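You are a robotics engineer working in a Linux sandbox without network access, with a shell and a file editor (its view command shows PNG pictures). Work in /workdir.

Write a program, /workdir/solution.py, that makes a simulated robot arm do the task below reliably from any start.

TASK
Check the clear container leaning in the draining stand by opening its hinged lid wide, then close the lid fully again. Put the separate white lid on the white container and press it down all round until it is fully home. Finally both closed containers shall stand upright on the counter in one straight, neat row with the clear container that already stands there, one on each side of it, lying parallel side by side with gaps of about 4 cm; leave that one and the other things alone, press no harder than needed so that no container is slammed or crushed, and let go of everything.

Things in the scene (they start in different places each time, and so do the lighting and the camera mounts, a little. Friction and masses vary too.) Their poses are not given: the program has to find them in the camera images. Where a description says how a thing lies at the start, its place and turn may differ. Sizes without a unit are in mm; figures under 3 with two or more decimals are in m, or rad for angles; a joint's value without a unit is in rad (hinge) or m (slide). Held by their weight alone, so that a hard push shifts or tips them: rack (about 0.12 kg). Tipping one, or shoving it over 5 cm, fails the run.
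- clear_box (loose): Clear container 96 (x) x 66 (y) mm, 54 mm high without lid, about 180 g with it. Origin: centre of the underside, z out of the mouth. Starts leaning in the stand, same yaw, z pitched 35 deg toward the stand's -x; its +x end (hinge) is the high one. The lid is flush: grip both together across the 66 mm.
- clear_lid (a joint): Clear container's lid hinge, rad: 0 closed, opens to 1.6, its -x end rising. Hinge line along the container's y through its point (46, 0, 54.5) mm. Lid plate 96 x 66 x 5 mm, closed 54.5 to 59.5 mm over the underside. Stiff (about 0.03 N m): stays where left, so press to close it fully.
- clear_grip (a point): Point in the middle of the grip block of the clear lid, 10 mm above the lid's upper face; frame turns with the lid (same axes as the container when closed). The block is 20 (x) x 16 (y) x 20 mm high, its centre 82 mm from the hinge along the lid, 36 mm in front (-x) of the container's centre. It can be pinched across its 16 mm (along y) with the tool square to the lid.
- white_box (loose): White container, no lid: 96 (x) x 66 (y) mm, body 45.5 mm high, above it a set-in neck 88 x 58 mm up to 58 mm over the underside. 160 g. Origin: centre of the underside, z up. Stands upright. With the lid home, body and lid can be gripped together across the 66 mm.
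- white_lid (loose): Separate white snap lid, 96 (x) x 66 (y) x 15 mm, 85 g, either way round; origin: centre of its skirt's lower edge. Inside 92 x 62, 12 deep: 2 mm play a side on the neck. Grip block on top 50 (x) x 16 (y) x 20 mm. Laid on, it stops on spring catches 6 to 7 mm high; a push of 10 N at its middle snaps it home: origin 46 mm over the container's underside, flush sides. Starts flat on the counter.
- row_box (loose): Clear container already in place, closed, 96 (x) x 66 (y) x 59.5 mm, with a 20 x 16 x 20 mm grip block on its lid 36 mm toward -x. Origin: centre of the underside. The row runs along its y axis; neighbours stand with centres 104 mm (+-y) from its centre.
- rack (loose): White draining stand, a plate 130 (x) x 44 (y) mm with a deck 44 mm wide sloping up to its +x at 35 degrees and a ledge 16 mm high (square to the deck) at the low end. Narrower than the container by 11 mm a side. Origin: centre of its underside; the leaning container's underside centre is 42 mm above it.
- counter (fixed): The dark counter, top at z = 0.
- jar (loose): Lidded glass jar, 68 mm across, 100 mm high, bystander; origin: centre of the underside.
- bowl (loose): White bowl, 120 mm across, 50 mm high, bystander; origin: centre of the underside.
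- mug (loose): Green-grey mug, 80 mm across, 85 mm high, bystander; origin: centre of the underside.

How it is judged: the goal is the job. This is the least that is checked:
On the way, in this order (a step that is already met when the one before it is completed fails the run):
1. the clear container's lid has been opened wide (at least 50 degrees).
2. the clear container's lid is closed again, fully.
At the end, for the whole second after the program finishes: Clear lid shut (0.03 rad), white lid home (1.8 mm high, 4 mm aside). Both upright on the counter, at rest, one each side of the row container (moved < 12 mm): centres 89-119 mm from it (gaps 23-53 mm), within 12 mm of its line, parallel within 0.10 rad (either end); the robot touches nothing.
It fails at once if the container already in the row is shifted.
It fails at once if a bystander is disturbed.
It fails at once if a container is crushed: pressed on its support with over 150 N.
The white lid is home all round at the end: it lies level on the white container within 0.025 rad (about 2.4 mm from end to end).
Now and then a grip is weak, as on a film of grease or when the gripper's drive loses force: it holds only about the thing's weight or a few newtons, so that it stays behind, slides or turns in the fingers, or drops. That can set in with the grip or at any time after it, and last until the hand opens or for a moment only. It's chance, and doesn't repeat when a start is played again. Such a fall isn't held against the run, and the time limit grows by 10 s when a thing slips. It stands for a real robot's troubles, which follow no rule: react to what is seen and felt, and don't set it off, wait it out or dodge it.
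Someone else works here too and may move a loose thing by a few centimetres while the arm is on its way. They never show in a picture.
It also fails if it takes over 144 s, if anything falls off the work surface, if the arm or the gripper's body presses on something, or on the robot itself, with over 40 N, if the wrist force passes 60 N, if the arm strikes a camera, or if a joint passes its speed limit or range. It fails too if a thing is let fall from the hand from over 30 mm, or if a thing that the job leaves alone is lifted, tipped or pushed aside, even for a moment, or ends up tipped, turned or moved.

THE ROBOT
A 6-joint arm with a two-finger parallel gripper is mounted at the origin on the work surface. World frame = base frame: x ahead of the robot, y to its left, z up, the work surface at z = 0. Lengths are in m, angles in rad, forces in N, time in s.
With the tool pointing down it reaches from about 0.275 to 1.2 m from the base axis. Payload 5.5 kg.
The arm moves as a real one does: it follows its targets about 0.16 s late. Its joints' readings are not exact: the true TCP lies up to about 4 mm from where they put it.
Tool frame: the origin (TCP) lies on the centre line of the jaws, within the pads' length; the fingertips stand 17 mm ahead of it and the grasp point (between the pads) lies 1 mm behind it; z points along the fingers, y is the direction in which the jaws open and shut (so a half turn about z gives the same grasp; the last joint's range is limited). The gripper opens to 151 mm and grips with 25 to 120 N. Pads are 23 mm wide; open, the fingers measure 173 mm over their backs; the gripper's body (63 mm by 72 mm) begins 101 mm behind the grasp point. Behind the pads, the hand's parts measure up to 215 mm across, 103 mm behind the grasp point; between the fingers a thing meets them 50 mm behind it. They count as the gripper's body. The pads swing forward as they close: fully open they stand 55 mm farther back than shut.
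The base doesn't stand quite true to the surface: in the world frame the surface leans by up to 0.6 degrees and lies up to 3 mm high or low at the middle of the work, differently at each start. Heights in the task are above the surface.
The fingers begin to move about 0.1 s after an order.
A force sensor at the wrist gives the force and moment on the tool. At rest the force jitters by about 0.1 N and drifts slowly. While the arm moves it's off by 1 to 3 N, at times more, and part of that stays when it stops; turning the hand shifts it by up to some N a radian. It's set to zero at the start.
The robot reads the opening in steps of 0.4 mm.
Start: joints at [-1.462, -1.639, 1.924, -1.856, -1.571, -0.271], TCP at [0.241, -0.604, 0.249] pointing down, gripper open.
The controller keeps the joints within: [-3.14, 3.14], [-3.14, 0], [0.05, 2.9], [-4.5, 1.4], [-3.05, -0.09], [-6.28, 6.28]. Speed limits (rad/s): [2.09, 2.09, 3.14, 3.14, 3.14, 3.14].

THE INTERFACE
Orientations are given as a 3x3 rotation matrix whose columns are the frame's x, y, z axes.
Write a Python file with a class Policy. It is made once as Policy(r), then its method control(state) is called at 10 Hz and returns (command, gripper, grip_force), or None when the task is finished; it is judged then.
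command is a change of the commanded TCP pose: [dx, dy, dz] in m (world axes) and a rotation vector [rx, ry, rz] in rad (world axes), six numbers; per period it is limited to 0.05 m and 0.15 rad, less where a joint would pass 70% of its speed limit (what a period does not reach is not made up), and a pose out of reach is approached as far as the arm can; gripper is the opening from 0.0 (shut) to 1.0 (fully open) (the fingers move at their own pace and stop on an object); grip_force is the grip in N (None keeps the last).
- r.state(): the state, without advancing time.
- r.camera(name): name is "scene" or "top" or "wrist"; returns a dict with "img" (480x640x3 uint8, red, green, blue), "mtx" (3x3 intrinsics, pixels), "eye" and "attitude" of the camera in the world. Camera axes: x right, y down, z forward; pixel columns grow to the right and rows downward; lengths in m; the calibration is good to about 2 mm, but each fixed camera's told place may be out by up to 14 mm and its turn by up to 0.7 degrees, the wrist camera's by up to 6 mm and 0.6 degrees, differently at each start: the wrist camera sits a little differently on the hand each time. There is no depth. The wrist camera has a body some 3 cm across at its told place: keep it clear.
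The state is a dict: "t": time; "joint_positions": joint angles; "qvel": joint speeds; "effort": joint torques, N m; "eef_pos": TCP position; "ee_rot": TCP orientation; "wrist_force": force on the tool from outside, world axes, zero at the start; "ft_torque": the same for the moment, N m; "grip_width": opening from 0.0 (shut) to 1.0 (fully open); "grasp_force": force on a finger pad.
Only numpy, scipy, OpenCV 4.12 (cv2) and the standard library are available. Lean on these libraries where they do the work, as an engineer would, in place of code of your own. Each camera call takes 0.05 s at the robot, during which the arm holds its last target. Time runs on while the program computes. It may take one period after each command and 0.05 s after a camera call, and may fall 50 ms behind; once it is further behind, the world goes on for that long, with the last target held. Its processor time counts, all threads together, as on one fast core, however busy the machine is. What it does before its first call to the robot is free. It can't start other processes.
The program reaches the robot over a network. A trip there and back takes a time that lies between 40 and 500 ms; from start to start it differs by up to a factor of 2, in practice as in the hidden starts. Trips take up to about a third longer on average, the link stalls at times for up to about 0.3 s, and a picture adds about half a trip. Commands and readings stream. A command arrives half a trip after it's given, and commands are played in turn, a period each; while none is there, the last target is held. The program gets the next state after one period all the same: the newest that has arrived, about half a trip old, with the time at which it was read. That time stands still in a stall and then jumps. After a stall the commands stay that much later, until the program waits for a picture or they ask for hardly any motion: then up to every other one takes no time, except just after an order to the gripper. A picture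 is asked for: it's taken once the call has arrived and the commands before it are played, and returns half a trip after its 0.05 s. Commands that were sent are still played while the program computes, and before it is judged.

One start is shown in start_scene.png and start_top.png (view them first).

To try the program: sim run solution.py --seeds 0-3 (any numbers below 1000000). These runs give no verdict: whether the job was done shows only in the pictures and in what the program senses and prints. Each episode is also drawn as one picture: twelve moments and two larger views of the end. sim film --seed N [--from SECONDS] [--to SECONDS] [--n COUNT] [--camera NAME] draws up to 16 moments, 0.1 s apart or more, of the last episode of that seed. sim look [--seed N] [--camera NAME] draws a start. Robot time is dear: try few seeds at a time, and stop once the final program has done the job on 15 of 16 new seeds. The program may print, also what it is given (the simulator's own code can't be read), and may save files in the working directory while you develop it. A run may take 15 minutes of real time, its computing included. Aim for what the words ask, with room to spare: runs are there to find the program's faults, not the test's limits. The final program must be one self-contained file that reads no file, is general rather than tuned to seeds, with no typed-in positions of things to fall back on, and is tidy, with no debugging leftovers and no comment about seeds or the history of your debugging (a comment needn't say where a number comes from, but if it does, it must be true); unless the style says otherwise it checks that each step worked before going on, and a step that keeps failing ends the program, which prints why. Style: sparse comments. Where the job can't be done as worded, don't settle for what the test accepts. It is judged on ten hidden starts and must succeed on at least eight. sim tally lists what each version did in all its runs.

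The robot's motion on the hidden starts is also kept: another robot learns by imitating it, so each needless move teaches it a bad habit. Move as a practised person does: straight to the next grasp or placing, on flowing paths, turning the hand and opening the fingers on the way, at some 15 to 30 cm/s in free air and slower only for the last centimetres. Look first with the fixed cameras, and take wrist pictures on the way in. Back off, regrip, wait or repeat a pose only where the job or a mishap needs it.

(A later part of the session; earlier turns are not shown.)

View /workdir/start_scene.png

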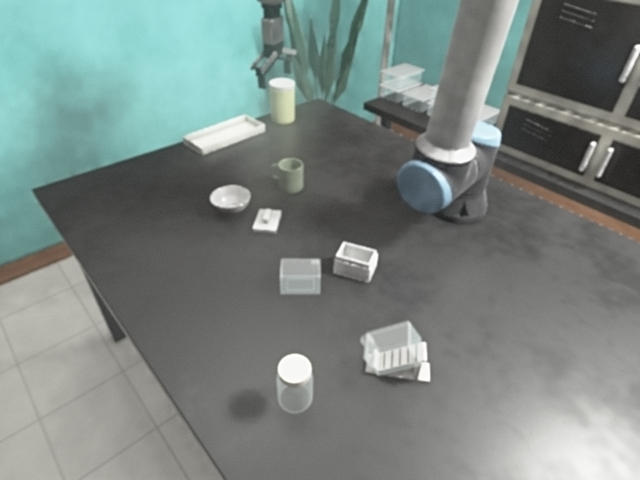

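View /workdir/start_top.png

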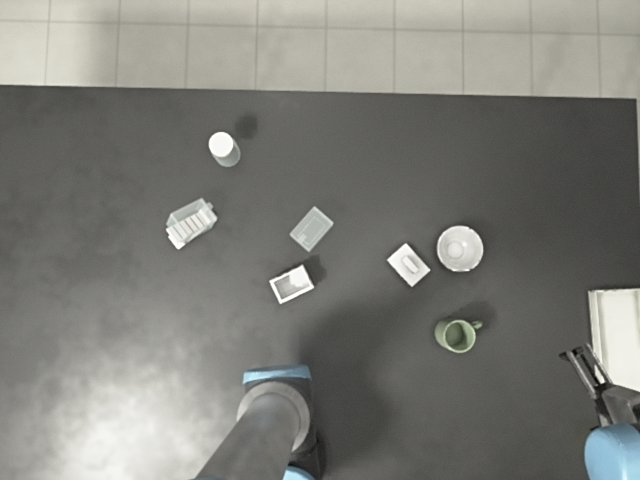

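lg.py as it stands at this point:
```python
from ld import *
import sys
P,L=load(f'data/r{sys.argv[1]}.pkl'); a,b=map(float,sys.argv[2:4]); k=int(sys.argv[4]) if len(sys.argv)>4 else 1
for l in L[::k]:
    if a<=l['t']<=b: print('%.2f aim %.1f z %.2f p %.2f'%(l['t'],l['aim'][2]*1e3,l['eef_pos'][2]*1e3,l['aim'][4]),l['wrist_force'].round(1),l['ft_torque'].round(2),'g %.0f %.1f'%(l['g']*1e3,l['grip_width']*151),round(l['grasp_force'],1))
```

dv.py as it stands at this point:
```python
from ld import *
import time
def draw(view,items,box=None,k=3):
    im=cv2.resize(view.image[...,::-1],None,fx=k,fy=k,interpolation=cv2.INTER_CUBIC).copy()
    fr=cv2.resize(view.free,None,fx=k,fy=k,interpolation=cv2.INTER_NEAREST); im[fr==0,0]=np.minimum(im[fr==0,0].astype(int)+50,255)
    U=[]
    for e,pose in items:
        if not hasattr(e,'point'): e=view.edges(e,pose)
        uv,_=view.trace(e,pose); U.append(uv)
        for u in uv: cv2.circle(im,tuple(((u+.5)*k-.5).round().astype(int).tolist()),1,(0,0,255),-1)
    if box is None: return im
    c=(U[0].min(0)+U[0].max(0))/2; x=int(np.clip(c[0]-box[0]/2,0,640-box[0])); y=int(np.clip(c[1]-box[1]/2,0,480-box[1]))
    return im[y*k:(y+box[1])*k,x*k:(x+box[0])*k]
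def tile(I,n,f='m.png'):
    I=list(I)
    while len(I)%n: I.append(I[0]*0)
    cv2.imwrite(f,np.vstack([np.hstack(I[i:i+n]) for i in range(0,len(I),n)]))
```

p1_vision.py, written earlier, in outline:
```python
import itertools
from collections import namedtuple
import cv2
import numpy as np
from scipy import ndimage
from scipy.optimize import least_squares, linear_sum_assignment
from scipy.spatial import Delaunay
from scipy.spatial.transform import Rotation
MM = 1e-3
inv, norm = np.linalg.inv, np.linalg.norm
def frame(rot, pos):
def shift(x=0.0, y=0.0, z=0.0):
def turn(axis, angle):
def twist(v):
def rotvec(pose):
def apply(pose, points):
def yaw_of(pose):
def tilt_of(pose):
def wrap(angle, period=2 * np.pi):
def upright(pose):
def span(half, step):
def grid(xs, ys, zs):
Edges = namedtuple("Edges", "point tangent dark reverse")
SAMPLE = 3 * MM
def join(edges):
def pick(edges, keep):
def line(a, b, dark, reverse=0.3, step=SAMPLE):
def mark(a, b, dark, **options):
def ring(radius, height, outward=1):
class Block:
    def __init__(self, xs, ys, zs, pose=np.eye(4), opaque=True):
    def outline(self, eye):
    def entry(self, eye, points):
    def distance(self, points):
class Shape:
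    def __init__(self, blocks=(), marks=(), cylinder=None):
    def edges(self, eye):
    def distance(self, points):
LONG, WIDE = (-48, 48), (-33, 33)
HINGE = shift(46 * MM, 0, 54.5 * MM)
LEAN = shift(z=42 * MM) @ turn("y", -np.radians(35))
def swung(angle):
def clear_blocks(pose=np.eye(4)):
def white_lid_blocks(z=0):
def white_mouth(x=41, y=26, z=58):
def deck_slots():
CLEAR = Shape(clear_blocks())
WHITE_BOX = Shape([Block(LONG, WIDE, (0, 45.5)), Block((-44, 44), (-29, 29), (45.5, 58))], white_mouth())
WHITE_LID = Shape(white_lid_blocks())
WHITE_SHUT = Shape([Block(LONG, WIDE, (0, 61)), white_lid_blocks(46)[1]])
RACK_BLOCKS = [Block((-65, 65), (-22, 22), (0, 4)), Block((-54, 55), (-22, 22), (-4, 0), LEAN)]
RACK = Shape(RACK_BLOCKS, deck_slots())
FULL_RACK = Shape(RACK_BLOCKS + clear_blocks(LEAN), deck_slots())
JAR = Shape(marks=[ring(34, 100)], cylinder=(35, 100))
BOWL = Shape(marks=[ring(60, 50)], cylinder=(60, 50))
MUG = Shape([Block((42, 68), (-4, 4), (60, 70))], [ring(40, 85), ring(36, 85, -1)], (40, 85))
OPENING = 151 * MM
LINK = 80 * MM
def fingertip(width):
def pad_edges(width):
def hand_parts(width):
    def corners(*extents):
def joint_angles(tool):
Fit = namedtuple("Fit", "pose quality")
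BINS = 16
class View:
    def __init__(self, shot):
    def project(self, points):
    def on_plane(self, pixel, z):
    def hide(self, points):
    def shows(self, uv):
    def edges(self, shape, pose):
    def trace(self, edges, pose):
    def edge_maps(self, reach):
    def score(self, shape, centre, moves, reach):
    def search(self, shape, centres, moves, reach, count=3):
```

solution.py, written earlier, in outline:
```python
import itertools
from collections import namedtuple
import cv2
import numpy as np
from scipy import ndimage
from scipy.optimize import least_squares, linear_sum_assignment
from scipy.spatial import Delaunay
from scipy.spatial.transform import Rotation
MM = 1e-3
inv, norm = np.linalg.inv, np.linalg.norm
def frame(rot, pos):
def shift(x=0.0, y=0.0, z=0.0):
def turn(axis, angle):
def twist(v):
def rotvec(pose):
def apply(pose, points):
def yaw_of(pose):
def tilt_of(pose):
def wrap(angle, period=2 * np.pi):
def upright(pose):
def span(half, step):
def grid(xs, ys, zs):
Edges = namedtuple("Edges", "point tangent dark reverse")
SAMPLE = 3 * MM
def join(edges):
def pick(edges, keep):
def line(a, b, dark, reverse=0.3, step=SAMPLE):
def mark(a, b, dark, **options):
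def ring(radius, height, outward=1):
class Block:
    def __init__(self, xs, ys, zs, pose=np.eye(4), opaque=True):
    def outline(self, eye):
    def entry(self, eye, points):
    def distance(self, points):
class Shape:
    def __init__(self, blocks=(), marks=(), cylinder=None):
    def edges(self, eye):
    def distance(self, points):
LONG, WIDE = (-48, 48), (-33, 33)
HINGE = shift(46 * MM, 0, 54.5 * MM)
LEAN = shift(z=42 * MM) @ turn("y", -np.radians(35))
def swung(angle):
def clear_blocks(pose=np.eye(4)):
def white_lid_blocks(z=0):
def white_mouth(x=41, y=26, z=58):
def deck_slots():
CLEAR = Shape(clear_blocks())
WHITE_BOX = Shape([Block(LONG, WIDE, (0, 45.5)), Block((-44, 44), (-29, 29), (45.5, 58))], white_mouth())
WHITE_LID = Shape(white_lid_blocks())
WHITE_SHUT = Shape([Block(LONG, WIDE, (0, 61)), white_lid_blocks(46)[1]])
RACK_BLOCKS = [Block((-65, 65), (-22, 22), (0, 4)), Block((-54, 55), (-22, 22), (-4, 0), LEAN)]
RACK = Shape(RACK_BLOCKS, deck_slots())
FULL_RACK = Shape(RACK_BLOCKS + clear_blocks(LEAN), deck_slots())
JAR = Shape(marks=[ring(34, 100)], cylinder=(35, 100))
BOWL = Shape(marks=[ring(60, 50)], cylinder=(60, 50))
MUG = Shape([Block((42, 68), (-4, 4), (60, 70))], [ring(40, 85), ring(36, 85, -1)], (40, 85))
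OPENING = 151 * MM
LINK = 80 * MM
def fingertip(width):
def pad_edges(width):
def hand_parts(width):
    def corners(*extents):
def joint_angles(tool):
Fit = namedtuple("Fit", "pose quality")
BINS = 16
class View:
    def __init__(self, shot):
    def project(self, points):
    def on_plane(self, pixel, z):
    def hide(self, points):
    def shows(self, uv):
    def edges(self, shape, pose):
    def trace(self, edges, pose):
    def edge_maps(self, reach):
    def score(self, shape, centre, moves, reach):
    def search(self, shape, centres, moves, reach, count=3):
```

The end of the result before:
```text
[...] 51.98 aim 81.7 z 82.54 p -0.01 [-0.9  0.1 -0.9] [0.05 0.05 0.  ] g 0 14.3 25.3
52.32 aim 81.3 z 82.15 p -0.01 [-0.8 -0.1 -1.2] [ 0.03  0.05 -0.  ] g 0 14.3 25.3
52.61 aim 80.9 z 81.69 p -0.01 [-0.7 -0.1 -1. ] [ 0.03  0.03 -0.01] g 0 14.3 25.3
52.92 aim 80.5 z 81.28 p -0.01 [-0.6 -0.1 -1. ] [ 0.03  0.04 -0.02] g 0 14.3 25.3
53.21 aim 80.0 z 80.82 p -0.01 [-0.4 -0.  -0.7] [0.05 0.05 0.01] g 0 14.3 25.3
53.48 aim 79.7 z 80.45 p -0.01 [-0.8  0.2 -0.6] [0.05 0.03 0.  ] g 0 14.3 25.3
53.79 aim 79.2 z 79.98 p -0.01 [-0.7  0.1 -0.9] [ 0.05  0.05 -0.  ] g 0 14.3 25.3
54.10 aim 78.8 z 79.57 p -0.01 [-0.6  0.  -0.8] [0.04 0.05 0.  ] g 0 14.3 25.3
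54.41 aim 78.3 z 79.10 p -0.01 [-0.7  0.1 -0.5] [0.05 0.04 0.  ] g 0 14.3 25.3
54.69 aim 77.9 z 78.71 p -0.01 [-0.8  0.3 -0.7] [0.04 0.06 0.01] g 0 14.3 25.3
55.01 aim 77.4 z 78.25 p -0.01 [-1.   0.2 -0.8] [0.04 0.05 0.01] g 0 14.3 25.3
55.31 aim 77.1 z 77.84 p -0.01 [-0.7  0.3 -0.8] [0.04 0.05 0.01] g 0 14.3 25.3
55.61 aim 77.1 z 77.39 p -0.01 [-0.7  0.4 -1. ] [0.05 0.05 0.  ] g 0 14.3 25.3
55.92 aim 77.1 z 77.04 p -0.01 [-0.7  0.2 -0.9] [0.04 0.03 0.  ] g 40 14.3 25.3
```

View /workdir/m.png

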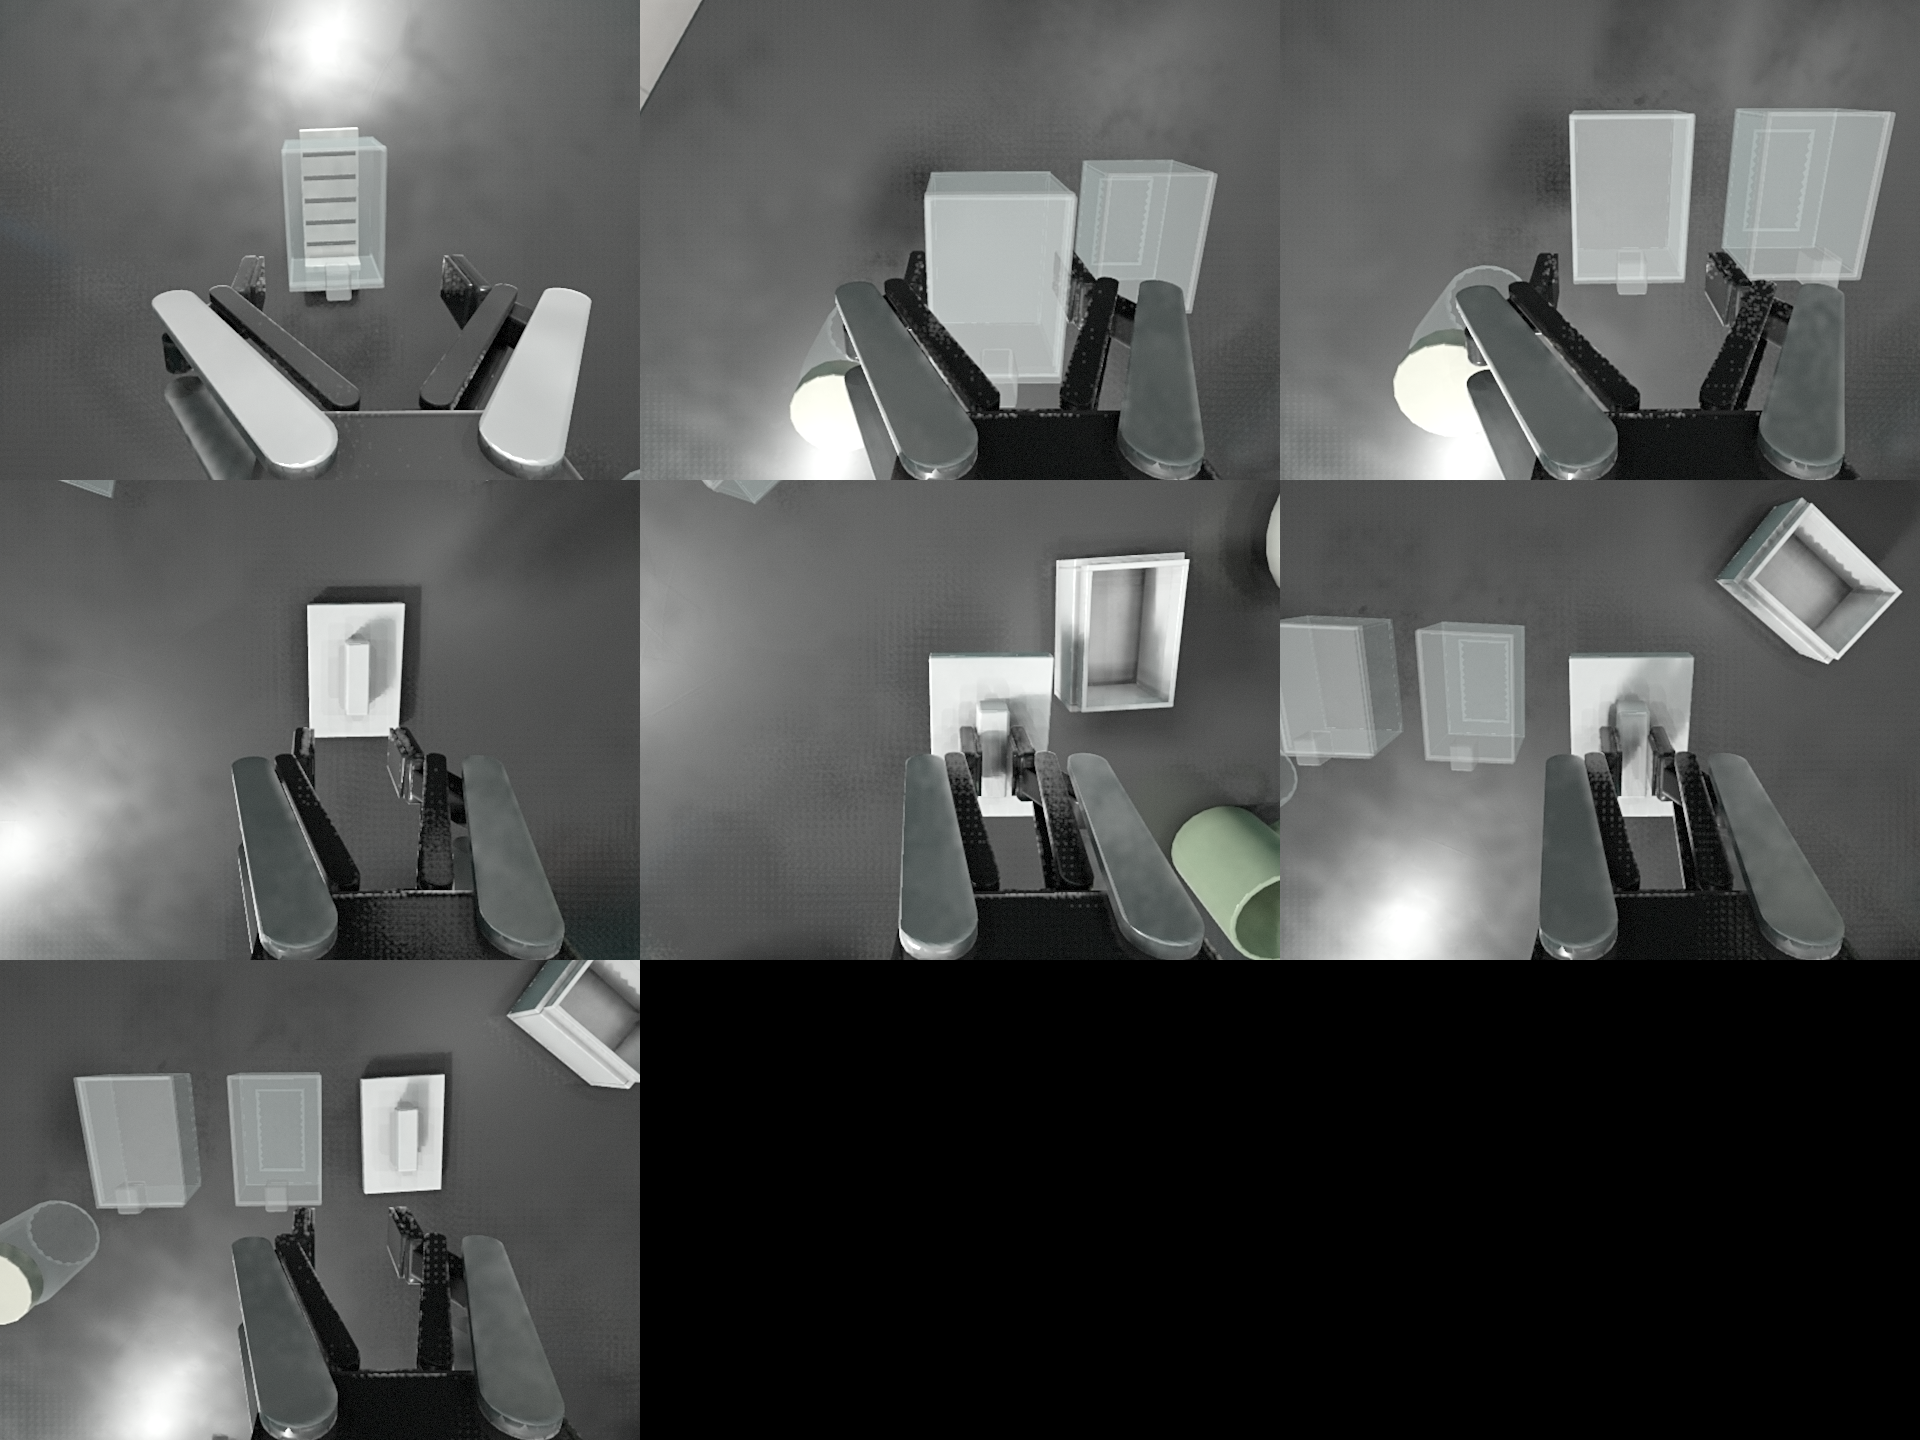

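```bash
cd /workdir; python3 lg.py 0 45.8 47.5; python3 lg.py 0 29.8 31.5; sim film --seed 0 --from 18.5 --to 24 --n 8 --camera scene; sim tally
```

```text
45.85 aim 85.2 z 85.96 p -0.01 [-2.2 -1.3 -0.8] [-0.09 -0.01  0.01] g 0 14.3 25.3
45.99 aim 85.0 z 85.79 p -0.01 [-2.4 -1.2 -1.1] [-0.11 -0.01  0.01] g 0 14.3 25.3
46.07 aim 84.9 z 85.69 p -0.01 [-2.3 -1.2 -1.2] [-0.1   0.03  0.01] g 0 14.3 25.3
46.18 aim 84.7 z 85.52 p -0.01 [-2.3 -1.1 -0.3] [-0.06  0.05  0.02] g 0 14.3 25.4
46.28 aim 86.9 z 85.37 p -0.01 [-2.2 -1.2 -0.8] [-0.04  0.02  0.03] g 0 14.3 25.3
46.38 aim 92.6 z 85.24 p -0.01 [-2.3 -1.  -0.6] [0.01 0.03 0.02] g 0 14.3 25.3
46.45 aim 101.1 z 85.16 p -0.01 [-2.4 -0.8 -0.8] [0.   0.04 0.02] g 0 14.3 25.3
46.59 aim 110.6 z 84.98 p -0.01 [-2.2 -1.2 -0.9] [-0.07  0.03  0.02] g 0 14.3 25.3
46.67 aim 119.4 z 84.86 p -0.01 [-2.4 -1.1 -0.9] [-0.11  0.04 -0.  ] g 0 14.3 25.3
46.78 aim 125.8 z 85.21 p -0.01 [-2.5 -0.9 -2.7] [-0.07  0.08  0.02] g 0 14.3 25.1
46.89 aim 131.0 z 87.89 p -0.01 [-2.7 -0.6 -1. ] [-0.11  0.18  0.03] g 0 14.3 25.3
46.98 aim 136.2 z 92.88 p -0.01 [-2.  -0.5 -1.8] [-0.11  0.14  0.04] g 0 14.3 25.3
47.09 aim 141.3 z 101.20 p -0.01 [-3.5 -1.2  0.8] [-0.17  0.14  0.02] g 0 14.3 25.3
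47.13 aim 146.5 z 104.81 p -0.01 [-3.2 -2.1 -0. ] [-0.19  0.17  0.02] g 0 14.3 25.3
47.28 aim 150.9 z 117.46 p -0.01 [-2.5 -1.6 -0.5] [-0.16  0.14  0.02] g 0 14.3 25.3
47.37 aim 154.2 z 123.22 p -0.01 [-0.3 -1.3 -0.3] [-0.1   0.12  0.01] g 0 14.3 25.3
47.47 aim 156.1 z 129.05 p -0.01 [-2.4 -0.6 -1.3] [-0.05  0.11  0.03] g 0 14.3 25.3
29.91 aim 45.1 z 98.70 p 0.00 [-0.8  0.4 -0.7] [0.03 0.07 0.01] g 40 39.9 0.0
30.01 aim 41.2 z 89.07 p 0.00 [-1.1  0.2 -0.6] [0.01 0.04 0.01] g 40 39.9 0.0
30.11 aim 39.5 z 78.44 p 0.00 [-2.2 -0.5  0.8] [-0.02  0.04 -0.  ] g 40 39.9 0.0
30.15 aim 38.8 z 73.97 p 0.00 [-2.3 -0.4  0.6] [-0.02  0.02  0.02] g 40 39.9 0.0
30.15 aim 38.8 z 73.97 p 0.00 [-2.3 -0.4  0.6] [-0.02  0.02  0.02] g 0 39.9 0.0
30.40 aim 38.8 z 50.80 p 0.00 [-0.8 -0.2 -0.5] [0.   0.04 0.01] g 0 39.9 0.0
30.48 aim 38.8 z 46.27 p 0.00 [-1.8 -0.1 -0.7] [-0.    0.04  0.01] g 0 39.9 0.0
30.57 aim 38.8 z 42.88 p 0.00 [-1.6 -0.7  0. ] [0.   0.05 0.01] g 0 39.9 0.0
30.68 aim 38.8 z 40.50 p 0.00 [-1.7 -0.1  0.3] [0.01 0.06 0.01] g 0 39.9 0.0
30.78 aim 38.8 z 39.40 p 0.00 [-1.5  0.4  0.1] [-0.    0.05  0.03] g 0 38.5 0.0
30.90 aim 38.8 z 38.97 p 0.00 [-1.4 -0.1  0.3] [0.02 0.05 0.  ] g 0 20.5 0.0
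30.99 aim 40.9 z 39.18 p 0.00 [-1.8  0.4  6.3] [0.23 0.17 0.01] g 0 14.3 26.2
31.11 aim 46.1 z 39.17 p 0.00 [-2.6  0.9  7.1] [0.47 0.5  0.01] g 0 14.3 26.3
31.21 aim 54.5 z 39.17 p 0.00 [-2.9  1.   7.3] [ 0.5   0.54 -0.01] g 0 14.3 26.3
31.26 aim 65.3 z 39.17 p 0.00 [-2.8  1.   7.4] [0.5  0.57 0.01] g 0 14.3 26.3
31.37 aim 77.1 z 39.17 p 0.00 [-2.8  1.   7.4] [0.51 0.56 0.01] g 0 14.3 26.3
31.45 aim 88.1 z 39.23 p 0.00 [-1.1 -0.5  1.2] [-0.05 -0.09  0.01] g 0 14.3 25.5
picture: /workdir/pics/part_0_0.png
version 1, grab.py: 24 runs, on seeds 0-23; peak wrist force 0 N, highest fall 0 mm, largest shift of a thing to be left alone 0 mm
version 2, probe.py: 1 runs, on seeds 0; peak wrist force 60 N, highest fall 0 mm, largest shift of a thing to be left alone 0 mm
version 3, probe.py: 1 runs, on seeds 0; peak wrist force 35 N, highest fall 0 mm, largest shift of a thing to be left alone 0 mm
version 4, dev.py: 1 runs, on seeds 0; peak wrist force 12 N, highest fall 17 mm, largest shift of a thing to be left alone 0 mm
The program as it stands hasn't run.
```

View /workdir/pics/part_0_0.png

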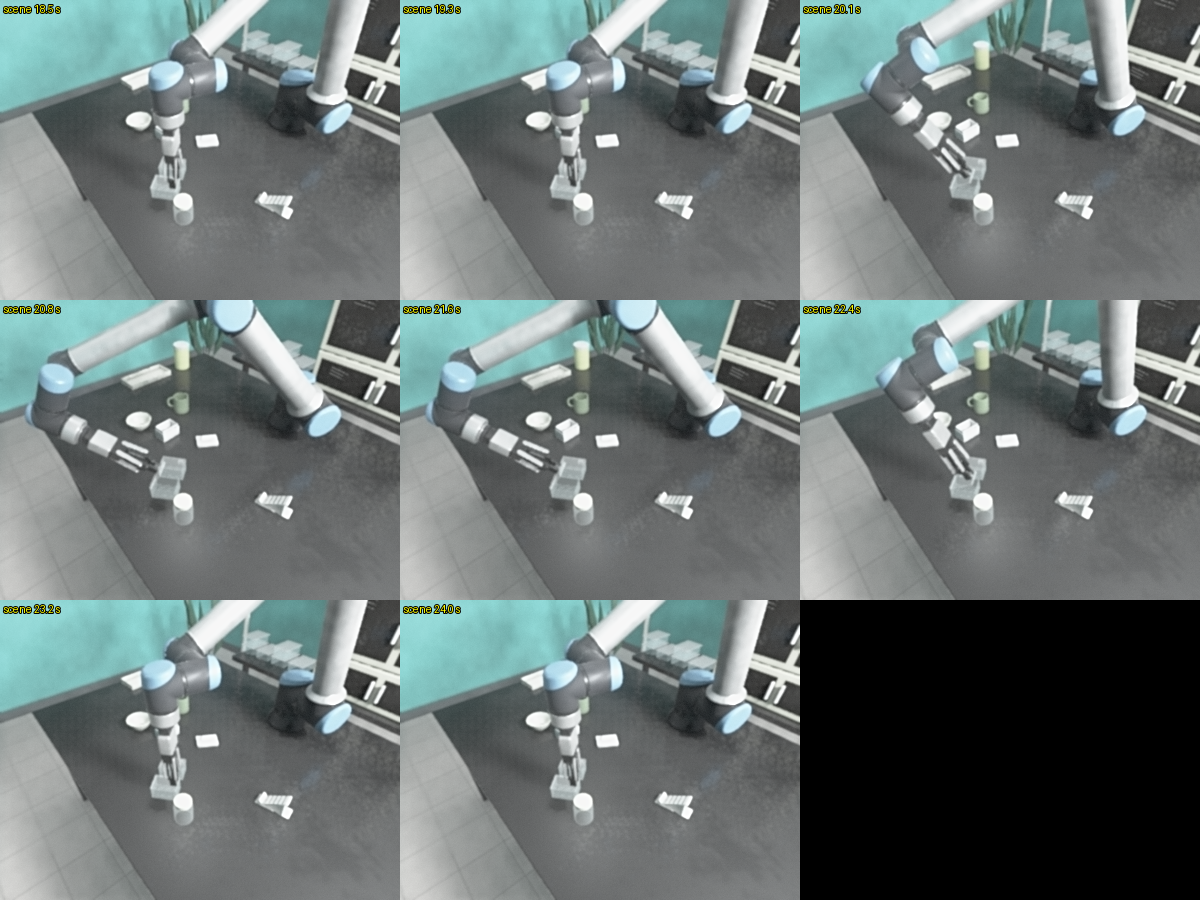

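```bash
cd /workdir; cat > t8.py <<'E'
from dv import *
from solution import *
P,L=load('data/r0.pkl'); W=[p for p in P if p['tag']=='wrist']
m=Mount(); V=[]
for p in W:
    v=View(p); st=p['state']; told=m.told if m.told is not None else inv(frame(st['ee_rot'],st['eef_pos']))@v.pose
    v.tool=v.pose@inv(told); m.update(v,told,st['grip_width']*OPENING if p['holding'] else p['width']); print((m.x*m.SIGMA*1e3).round(2))
    for part in hand_parts(st['grip_width']*OPENING): v.hide(part)
    v.pose=v.tool@m.pose; V.append(v)
for r in (32,33,34,35,36):
    f=V[-1].locate(Shape(marks=[ring(r,100)]),[W[-1]['poses']['jar']],plane_moves(.012,.003),ON_COUNTER*[1,1,5,1,1,1],1,1); print(r,f.quality,f.pose[:3,3])
rack=W[2]['poses']['rack']; v=V[1]
f=v.refine(CLEAR,rack@LEAN,ON_COUNTER); print(f.quality,inv(rack@LEAN)@f.pose)
g=np.stack(np.meshgrid(np.arange(-80,80,.1),np.arange(-40,40,.1),[0]),-1)[:,:,0]*MM
uv=v.project(apply(f.pose,g.reshape(-1,3))).reshape(800,1600,2).astype(np.float32)
r=cv2.remap(v.gray,uv,None,cv2.INTER_CUBIC); d=np.gradient(r[300:500].mean(0))
from scipy.signal import find_peaks
print(find_peaks(-d,.4,distance=15)[0]*.1-80,find_peaks(d,.4,distance=15)[0]*.1-80)
tile([draw(v,[(FULL_RACK,rack)],(200,230),4),draw(V[2],[(CLEAR,V[2].tool@W[2]['in_hand']),(CLEAR,W[3]['poses']['row'])],(300,230),4)],2)
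E
python3 t8.py
sim look --seed 0 --camera scene >/dev/null; python3 -c "
from dv import *
from solution import *
d=pickle.load(open('data/start_0.pkl','rb'));W=pickle.load(open('data/layouts.pkl','rb'));I=[]
for s in (0,4,6,8):
    v=View(pickle.load(open(f'data/start_{s}.pkl','rb'))['scene']); f=v.locate(FULL_RACK,[W[s]['rack']],plane_moves(.04,.003),FROM_AFAR,1); I.append(draw(v,[(FULL_RACK,f.pose)],(100,90),5))
tile(I,4,'m2.png')"
```

View /workdir/m.png

View /workdir/m2.png

```text
[-0.28 -4.21  1.1  -0.52  2.35  6.1 ]
[ 0.5  -4.77  1.25 -4.02 -1.55  6.33]
[ 0.5  -4.6   0.94 -3.47 -1.89  5.48]
[-0.45 -4.61  1.08 -3.32  2.72  4.62]
[-1.04 -4.54  1.07 -3.23  5.28  3.85]
[-1.6  -4.64  1.09 -4.33  7.51  2.32]
[-1.91 -4.71  1.09 -4.84  8.84  1.66]
[-2.51 -4.4   1.03 -3.49 11.35  0.77]
32 0.5974571476374867 [ 0.7664  0.1369 -0.0163]
33 0.2215864229596819 [ 0.7657  0.134  -0.0134]
34 0.4803777517821849 [ 0.7686  0.1412 -0.0195]
35 0.047561614287632115 [ 0.7612  0.1204 -0.0026]
36 0.06298041588041703 [ 0.7659  0.1351 -0.0144]
0.8011624537316843 [[ 1.      0.0007 -0.0003 -0.0004]
 [-0.0007  1.     -0.0001 -0.    ]
 [ 0.0003  0.0001  1.     -0.0005]
 [ 0.      0.      0.      1.    ]]
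[-69.2 -48.3 -37.6 -19.5  -1.5  16.8  34.9  41.3  55.7] [-78.4 -73.9 -63.9 -60.7 -56.1 -45.8 -43.5 -34.2 -16.    2.3  20.2  38.1  53.8  57.6]
```

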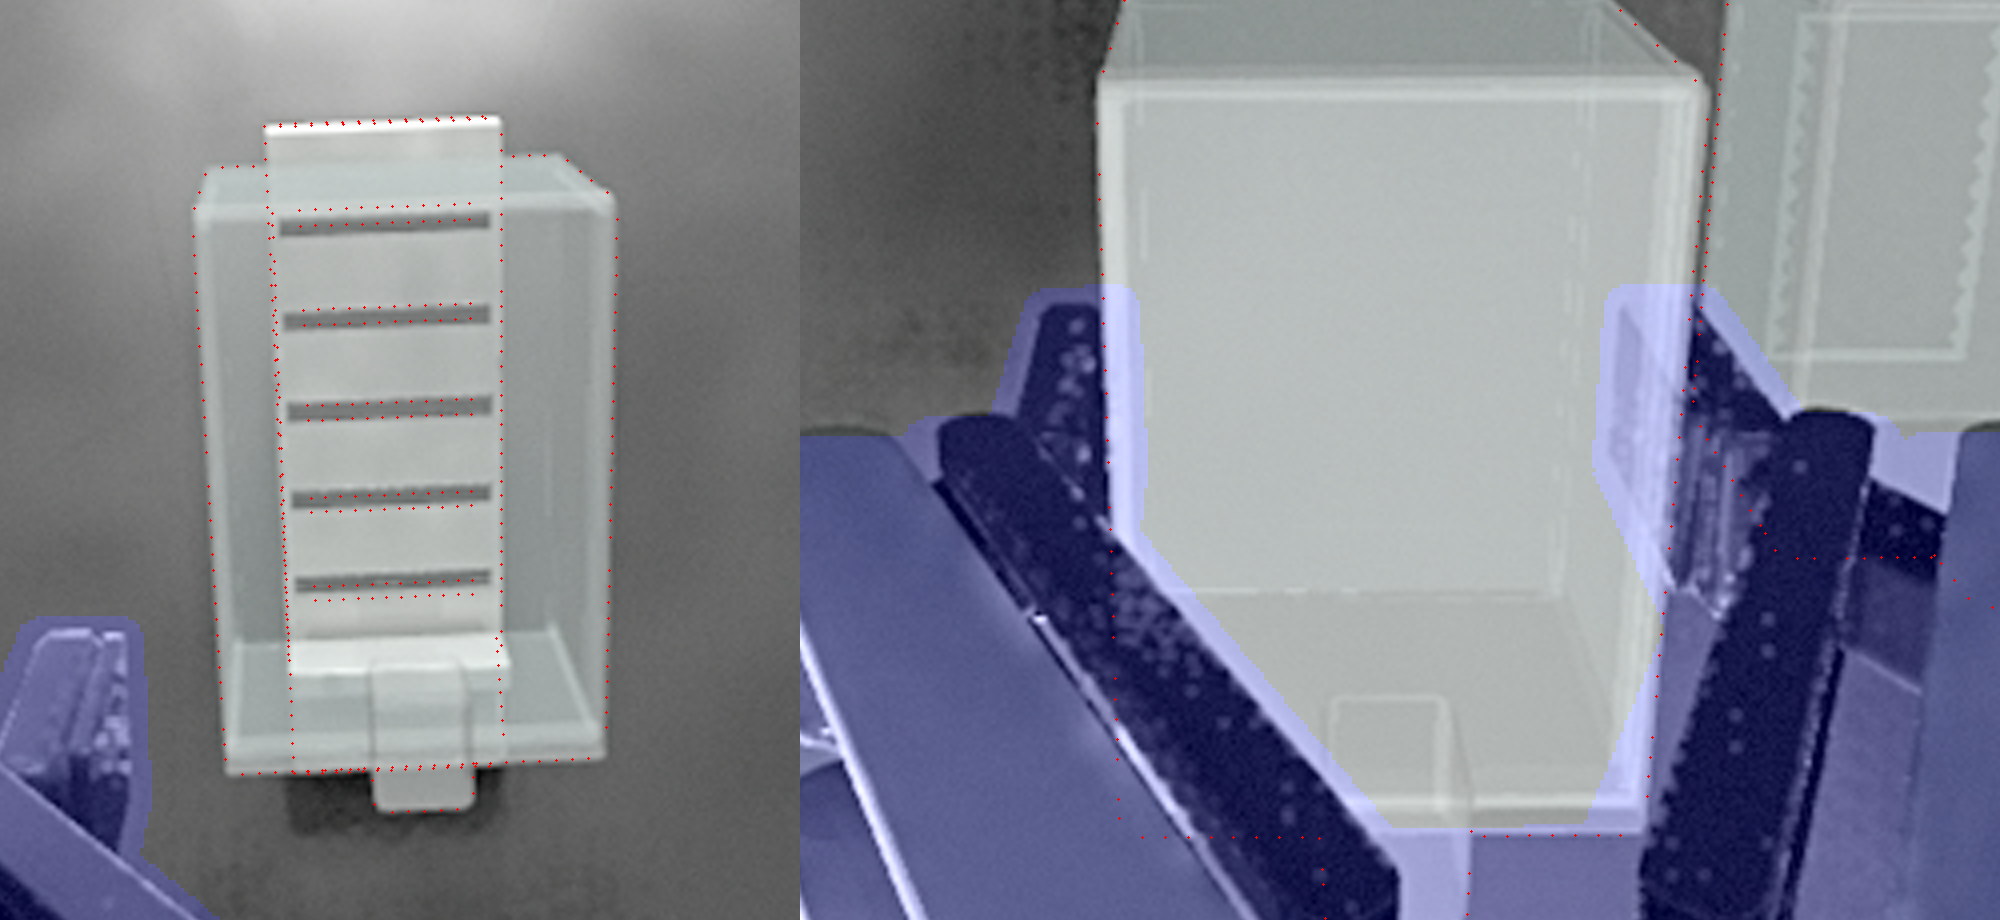

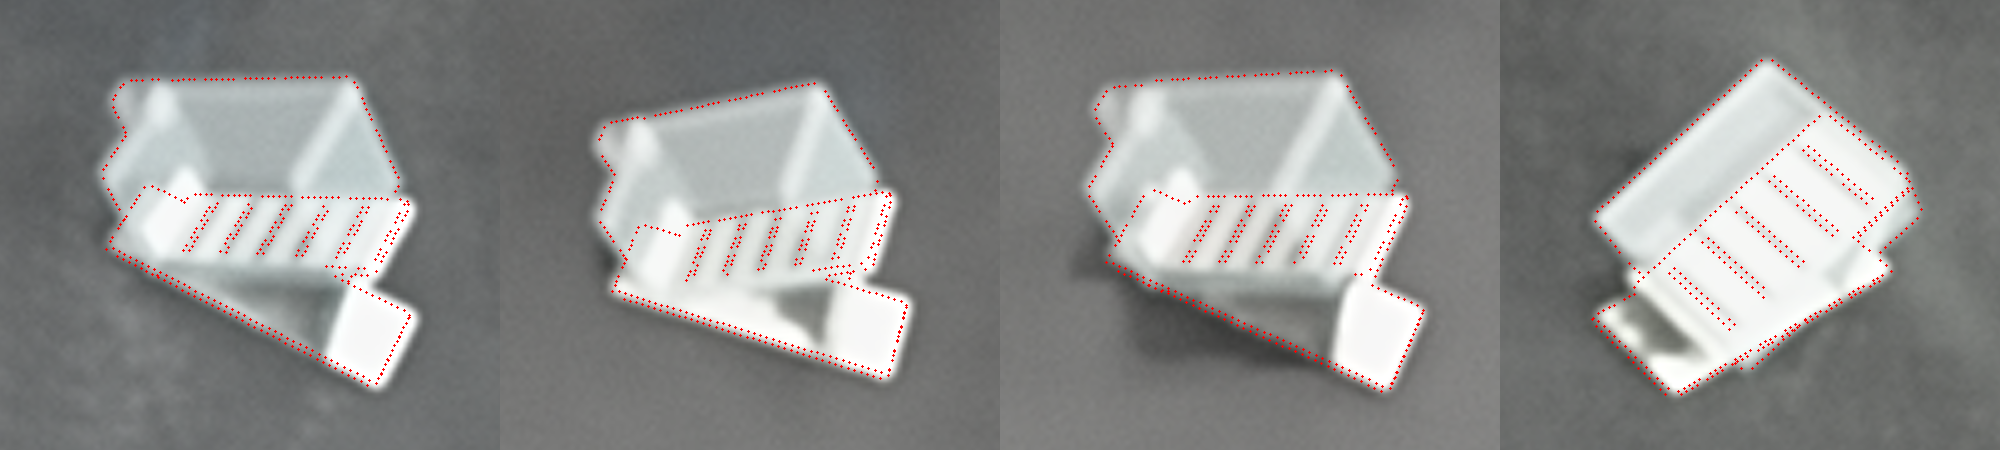

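```bash
cd /workdir; cat > t9.py <<'E'
from dv import *
import p1_vision as S, glob
from p1_vision import *
Mount.SIGMA=np.array([3*MM]*3+[1e-5,1e-5,.004])
sets=[]
for s in range(24):
    d=pickle.load(open(f'data/start_{s}.pkl','rb')); sets.append([(d['wrist'],OPENING)])
told=inv(frame(d['state']['ee_rot'],d['state']['eef_pos']))@View(d['wrist']).pose
P,L=load('data/probe.pkl'); sets[0]+=[(p,p['state']['grip_width']*OPENING) for p in P if p['tag'] in('wb_hi','wb_lo','wl','row','rack_hi','rack_lo')]
for f in glob.glob('data/r[0-9]*.pkl'):
    P,L=load(f); sets.append([(p,p['width']) for p in P if p['tag']=='wrist' and not p['holding']])
sets=[[(View(p),w) for p,w in s] for s in sets]
def parts(width,q):
    tip=fingertip(width)/MM; E={}
    for s in(-1,1):
        y=s*(width/2/MM+q[0]); back=s*(width/2/MM+q[1])
        E['tip',s]=mark((11.5,y+s*4,tip),(11.5,y+s*9,tip),(-1,0,0),reverse=.6,step=.5*MM)
        E['out',s]=mark((q[2],back,tip-3),(q[2],back,tip-28),(0,-s,0),reverse=.6,step=2*MM)
        E['in',s]=mark((11.5,y,tip),(-11.5,y,tip),(0,s,0),reverse=.6,step=1.5*MM)
    return E
for q in ([0,10.5,11.5],[0,10.5,10.5],[0,11,10],[0,11,9],[.3,11,9.5]):
    S.pad_edges=lambda w: join(list(parts(w,q).values()))
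    R={};X=[]
    for st in sets:
        m=Mount()
        for v,w in st: m.update(v,told,w)
        X.append(m.x*m.SIGMA*1e3)
        for v,w in st:
            v.pose=m.pose
            for k,e in parts(w,q).items():
                t,n,wt=v.match(e,np.eye(4),3); r=((t-v.project(e.point))*n).sum(1)
                if wt.mean()>.4: R.setdefault((k,0 if w>.14 else 1 if w>.06 else 2),[]).append(np.median(r))
    print(q,np.mean(X[:24],0).round(1),np.std(X[:24],0).round(1),X[0].round(1))
    for b in range(3): print('   ',b,' '.join('%s%+d %5.2f/%.2f'%(*k,np.median(v),np.median(np.abs(v-np.median(v)))) for (k,bb),v in sorted(R.items()) if bb==b))
E
python3 t9.py
```

```text
[0, 10.5, 11.5] [ 1.4 -1.5  2.2 -0.   0.  -0.4] [2.2 2.2 2.6 0.  0.  2.4] [ 0.1 -3.6  1.2 -0.   0.   1.2]
    0 in-1  0.09/0.04 in+1  0.05/0.04 out-1  0.15/0.15 out+1  0.14/0.15 tip-1 -2.30/0.57 tip+1 -0.25/0.17
    1 in-1  0.41/0.12 in+1  0.69/0.43 out-1  0.54/0.13 out+1  0.36/0.33 tip-1 -0.18/0.06 tip+1 -0.85/0.40
    2 in-1  0.54/0.07 in+1 -0.63/0.01 out-1  0.84/0.27 out+1  0.26/0.37 tip-1 -0.68/0.78 tip+1 -0.87/0.07
[0, 10.5, 10.5] [ 1.3 -0.9  2.4 -0.   0.  -3.7] [2.2 2.2 2.5 0.  0.  3.7] [ 0.1 -3.4  1.9 -0.   0.   3.6]
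    0 in-1  0.08/0.07 in+1  0.10/0.05 out-1  0.14/0.11 out+1  0.38/0.37 tip-1 -0.13/0.08 tip+1 -0.34/0.42
    1 in-1  0.43/0.09 in+1  0.33/0.22 out-1 -0.08/0.17 out+1  0.05/0.30 tip-1 -0.13/0.11 tip+1 -0.23/0.04
    2 in-1  0.63/0.06 in+1 -0.74/0.01 out-1  0.63/0.29 out+1 -0.32/0.34 tip-1 -0.32/0.76 tip+1 -0.36/0.05
[0, 11, 10] [ 1.3 -0.9  2.4 -0.   0.  -3. ] [2.2 2.2 2.5 0.  0.  3.5] [ 0.  -3.4  1.7 -0.   0.   4. ]
    0 in-1  0.12/0.07 in+1  0.08/0.06 out-1  0.18/0.11 out+1  0.32/0.30 tip-1 -0.19/0.09 tip+1 -0.35/0.31
    1 in-1  0.52/0.19 in+1  0.33/0.25 out-1  0.43/0.41 out+1  0.13/0.37 tip-1 -0.16/0.07 tip+1 -0.20/0.07
    2 in-1  0.60/0.06 in+1 -0.73/0.01 out-1  1.61/0.18 out+1 -0.03/0.40 tip-1 -0.34/0.80 tip+1 -0.36/0.01
[0, 11, 9] [ 1.4 -0.6  2.8  0.  -0.  -2.3] [2.2 2.3 2.5 0.  0.  3.8] [ 0.1 -3.2  2.9  0.   0.   5. ]
    0 in-1 -0.21/0.09 in+1 -0.10/0.05 out-1 -0.60/0.20 out+1 -0.25/0.15 tip-1  0.23/0.14 tip+1  0.44/0.25
    1 in-1  0.28/0.06 in+1 -0.11/0.47 out-1  0.27/0.58 out+1 -0.47/0.41 tip-1  0.13/0.27 tip+1  0.21/0.14
    2 in-1  0.66/0.04 in+1 -0.87/0.07 out-1  1.54/0.30 out+1 -0.51/0.27 tip-1  0.18/0.44 tip+1  0.11/0.25
[0.3, 11, 9.5] [ 1.4 -0.7  2.   0.  -0.  -3.3] [2.2 2.3 2.5 0.  0.  4.2] [ 0.  -3.3  1.5  0.   0.   3.9]
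    0 in-1 -0.23/0.09 in+1 -0.06/0.03 out-1 -0.50/0.18 out+1 -0.09/0.12 tip-1  0.18/0.10 tip+1  0.18/0.11
    1 in-1  0.12/0.10 in+1  0.06/0.28 out-1  0.09/0.55 out+1 -0.56/0.21 tip-1  0.07/0.10 tip+1 -0.00/0.25
    2 in-1  0.45/0.06 in+1 -1.24/0.11 out-1  1.19/0.41 out+1 -0.37/0.32 tip-1 -0.11/0.51 tip+1 -0.12/0.24
```

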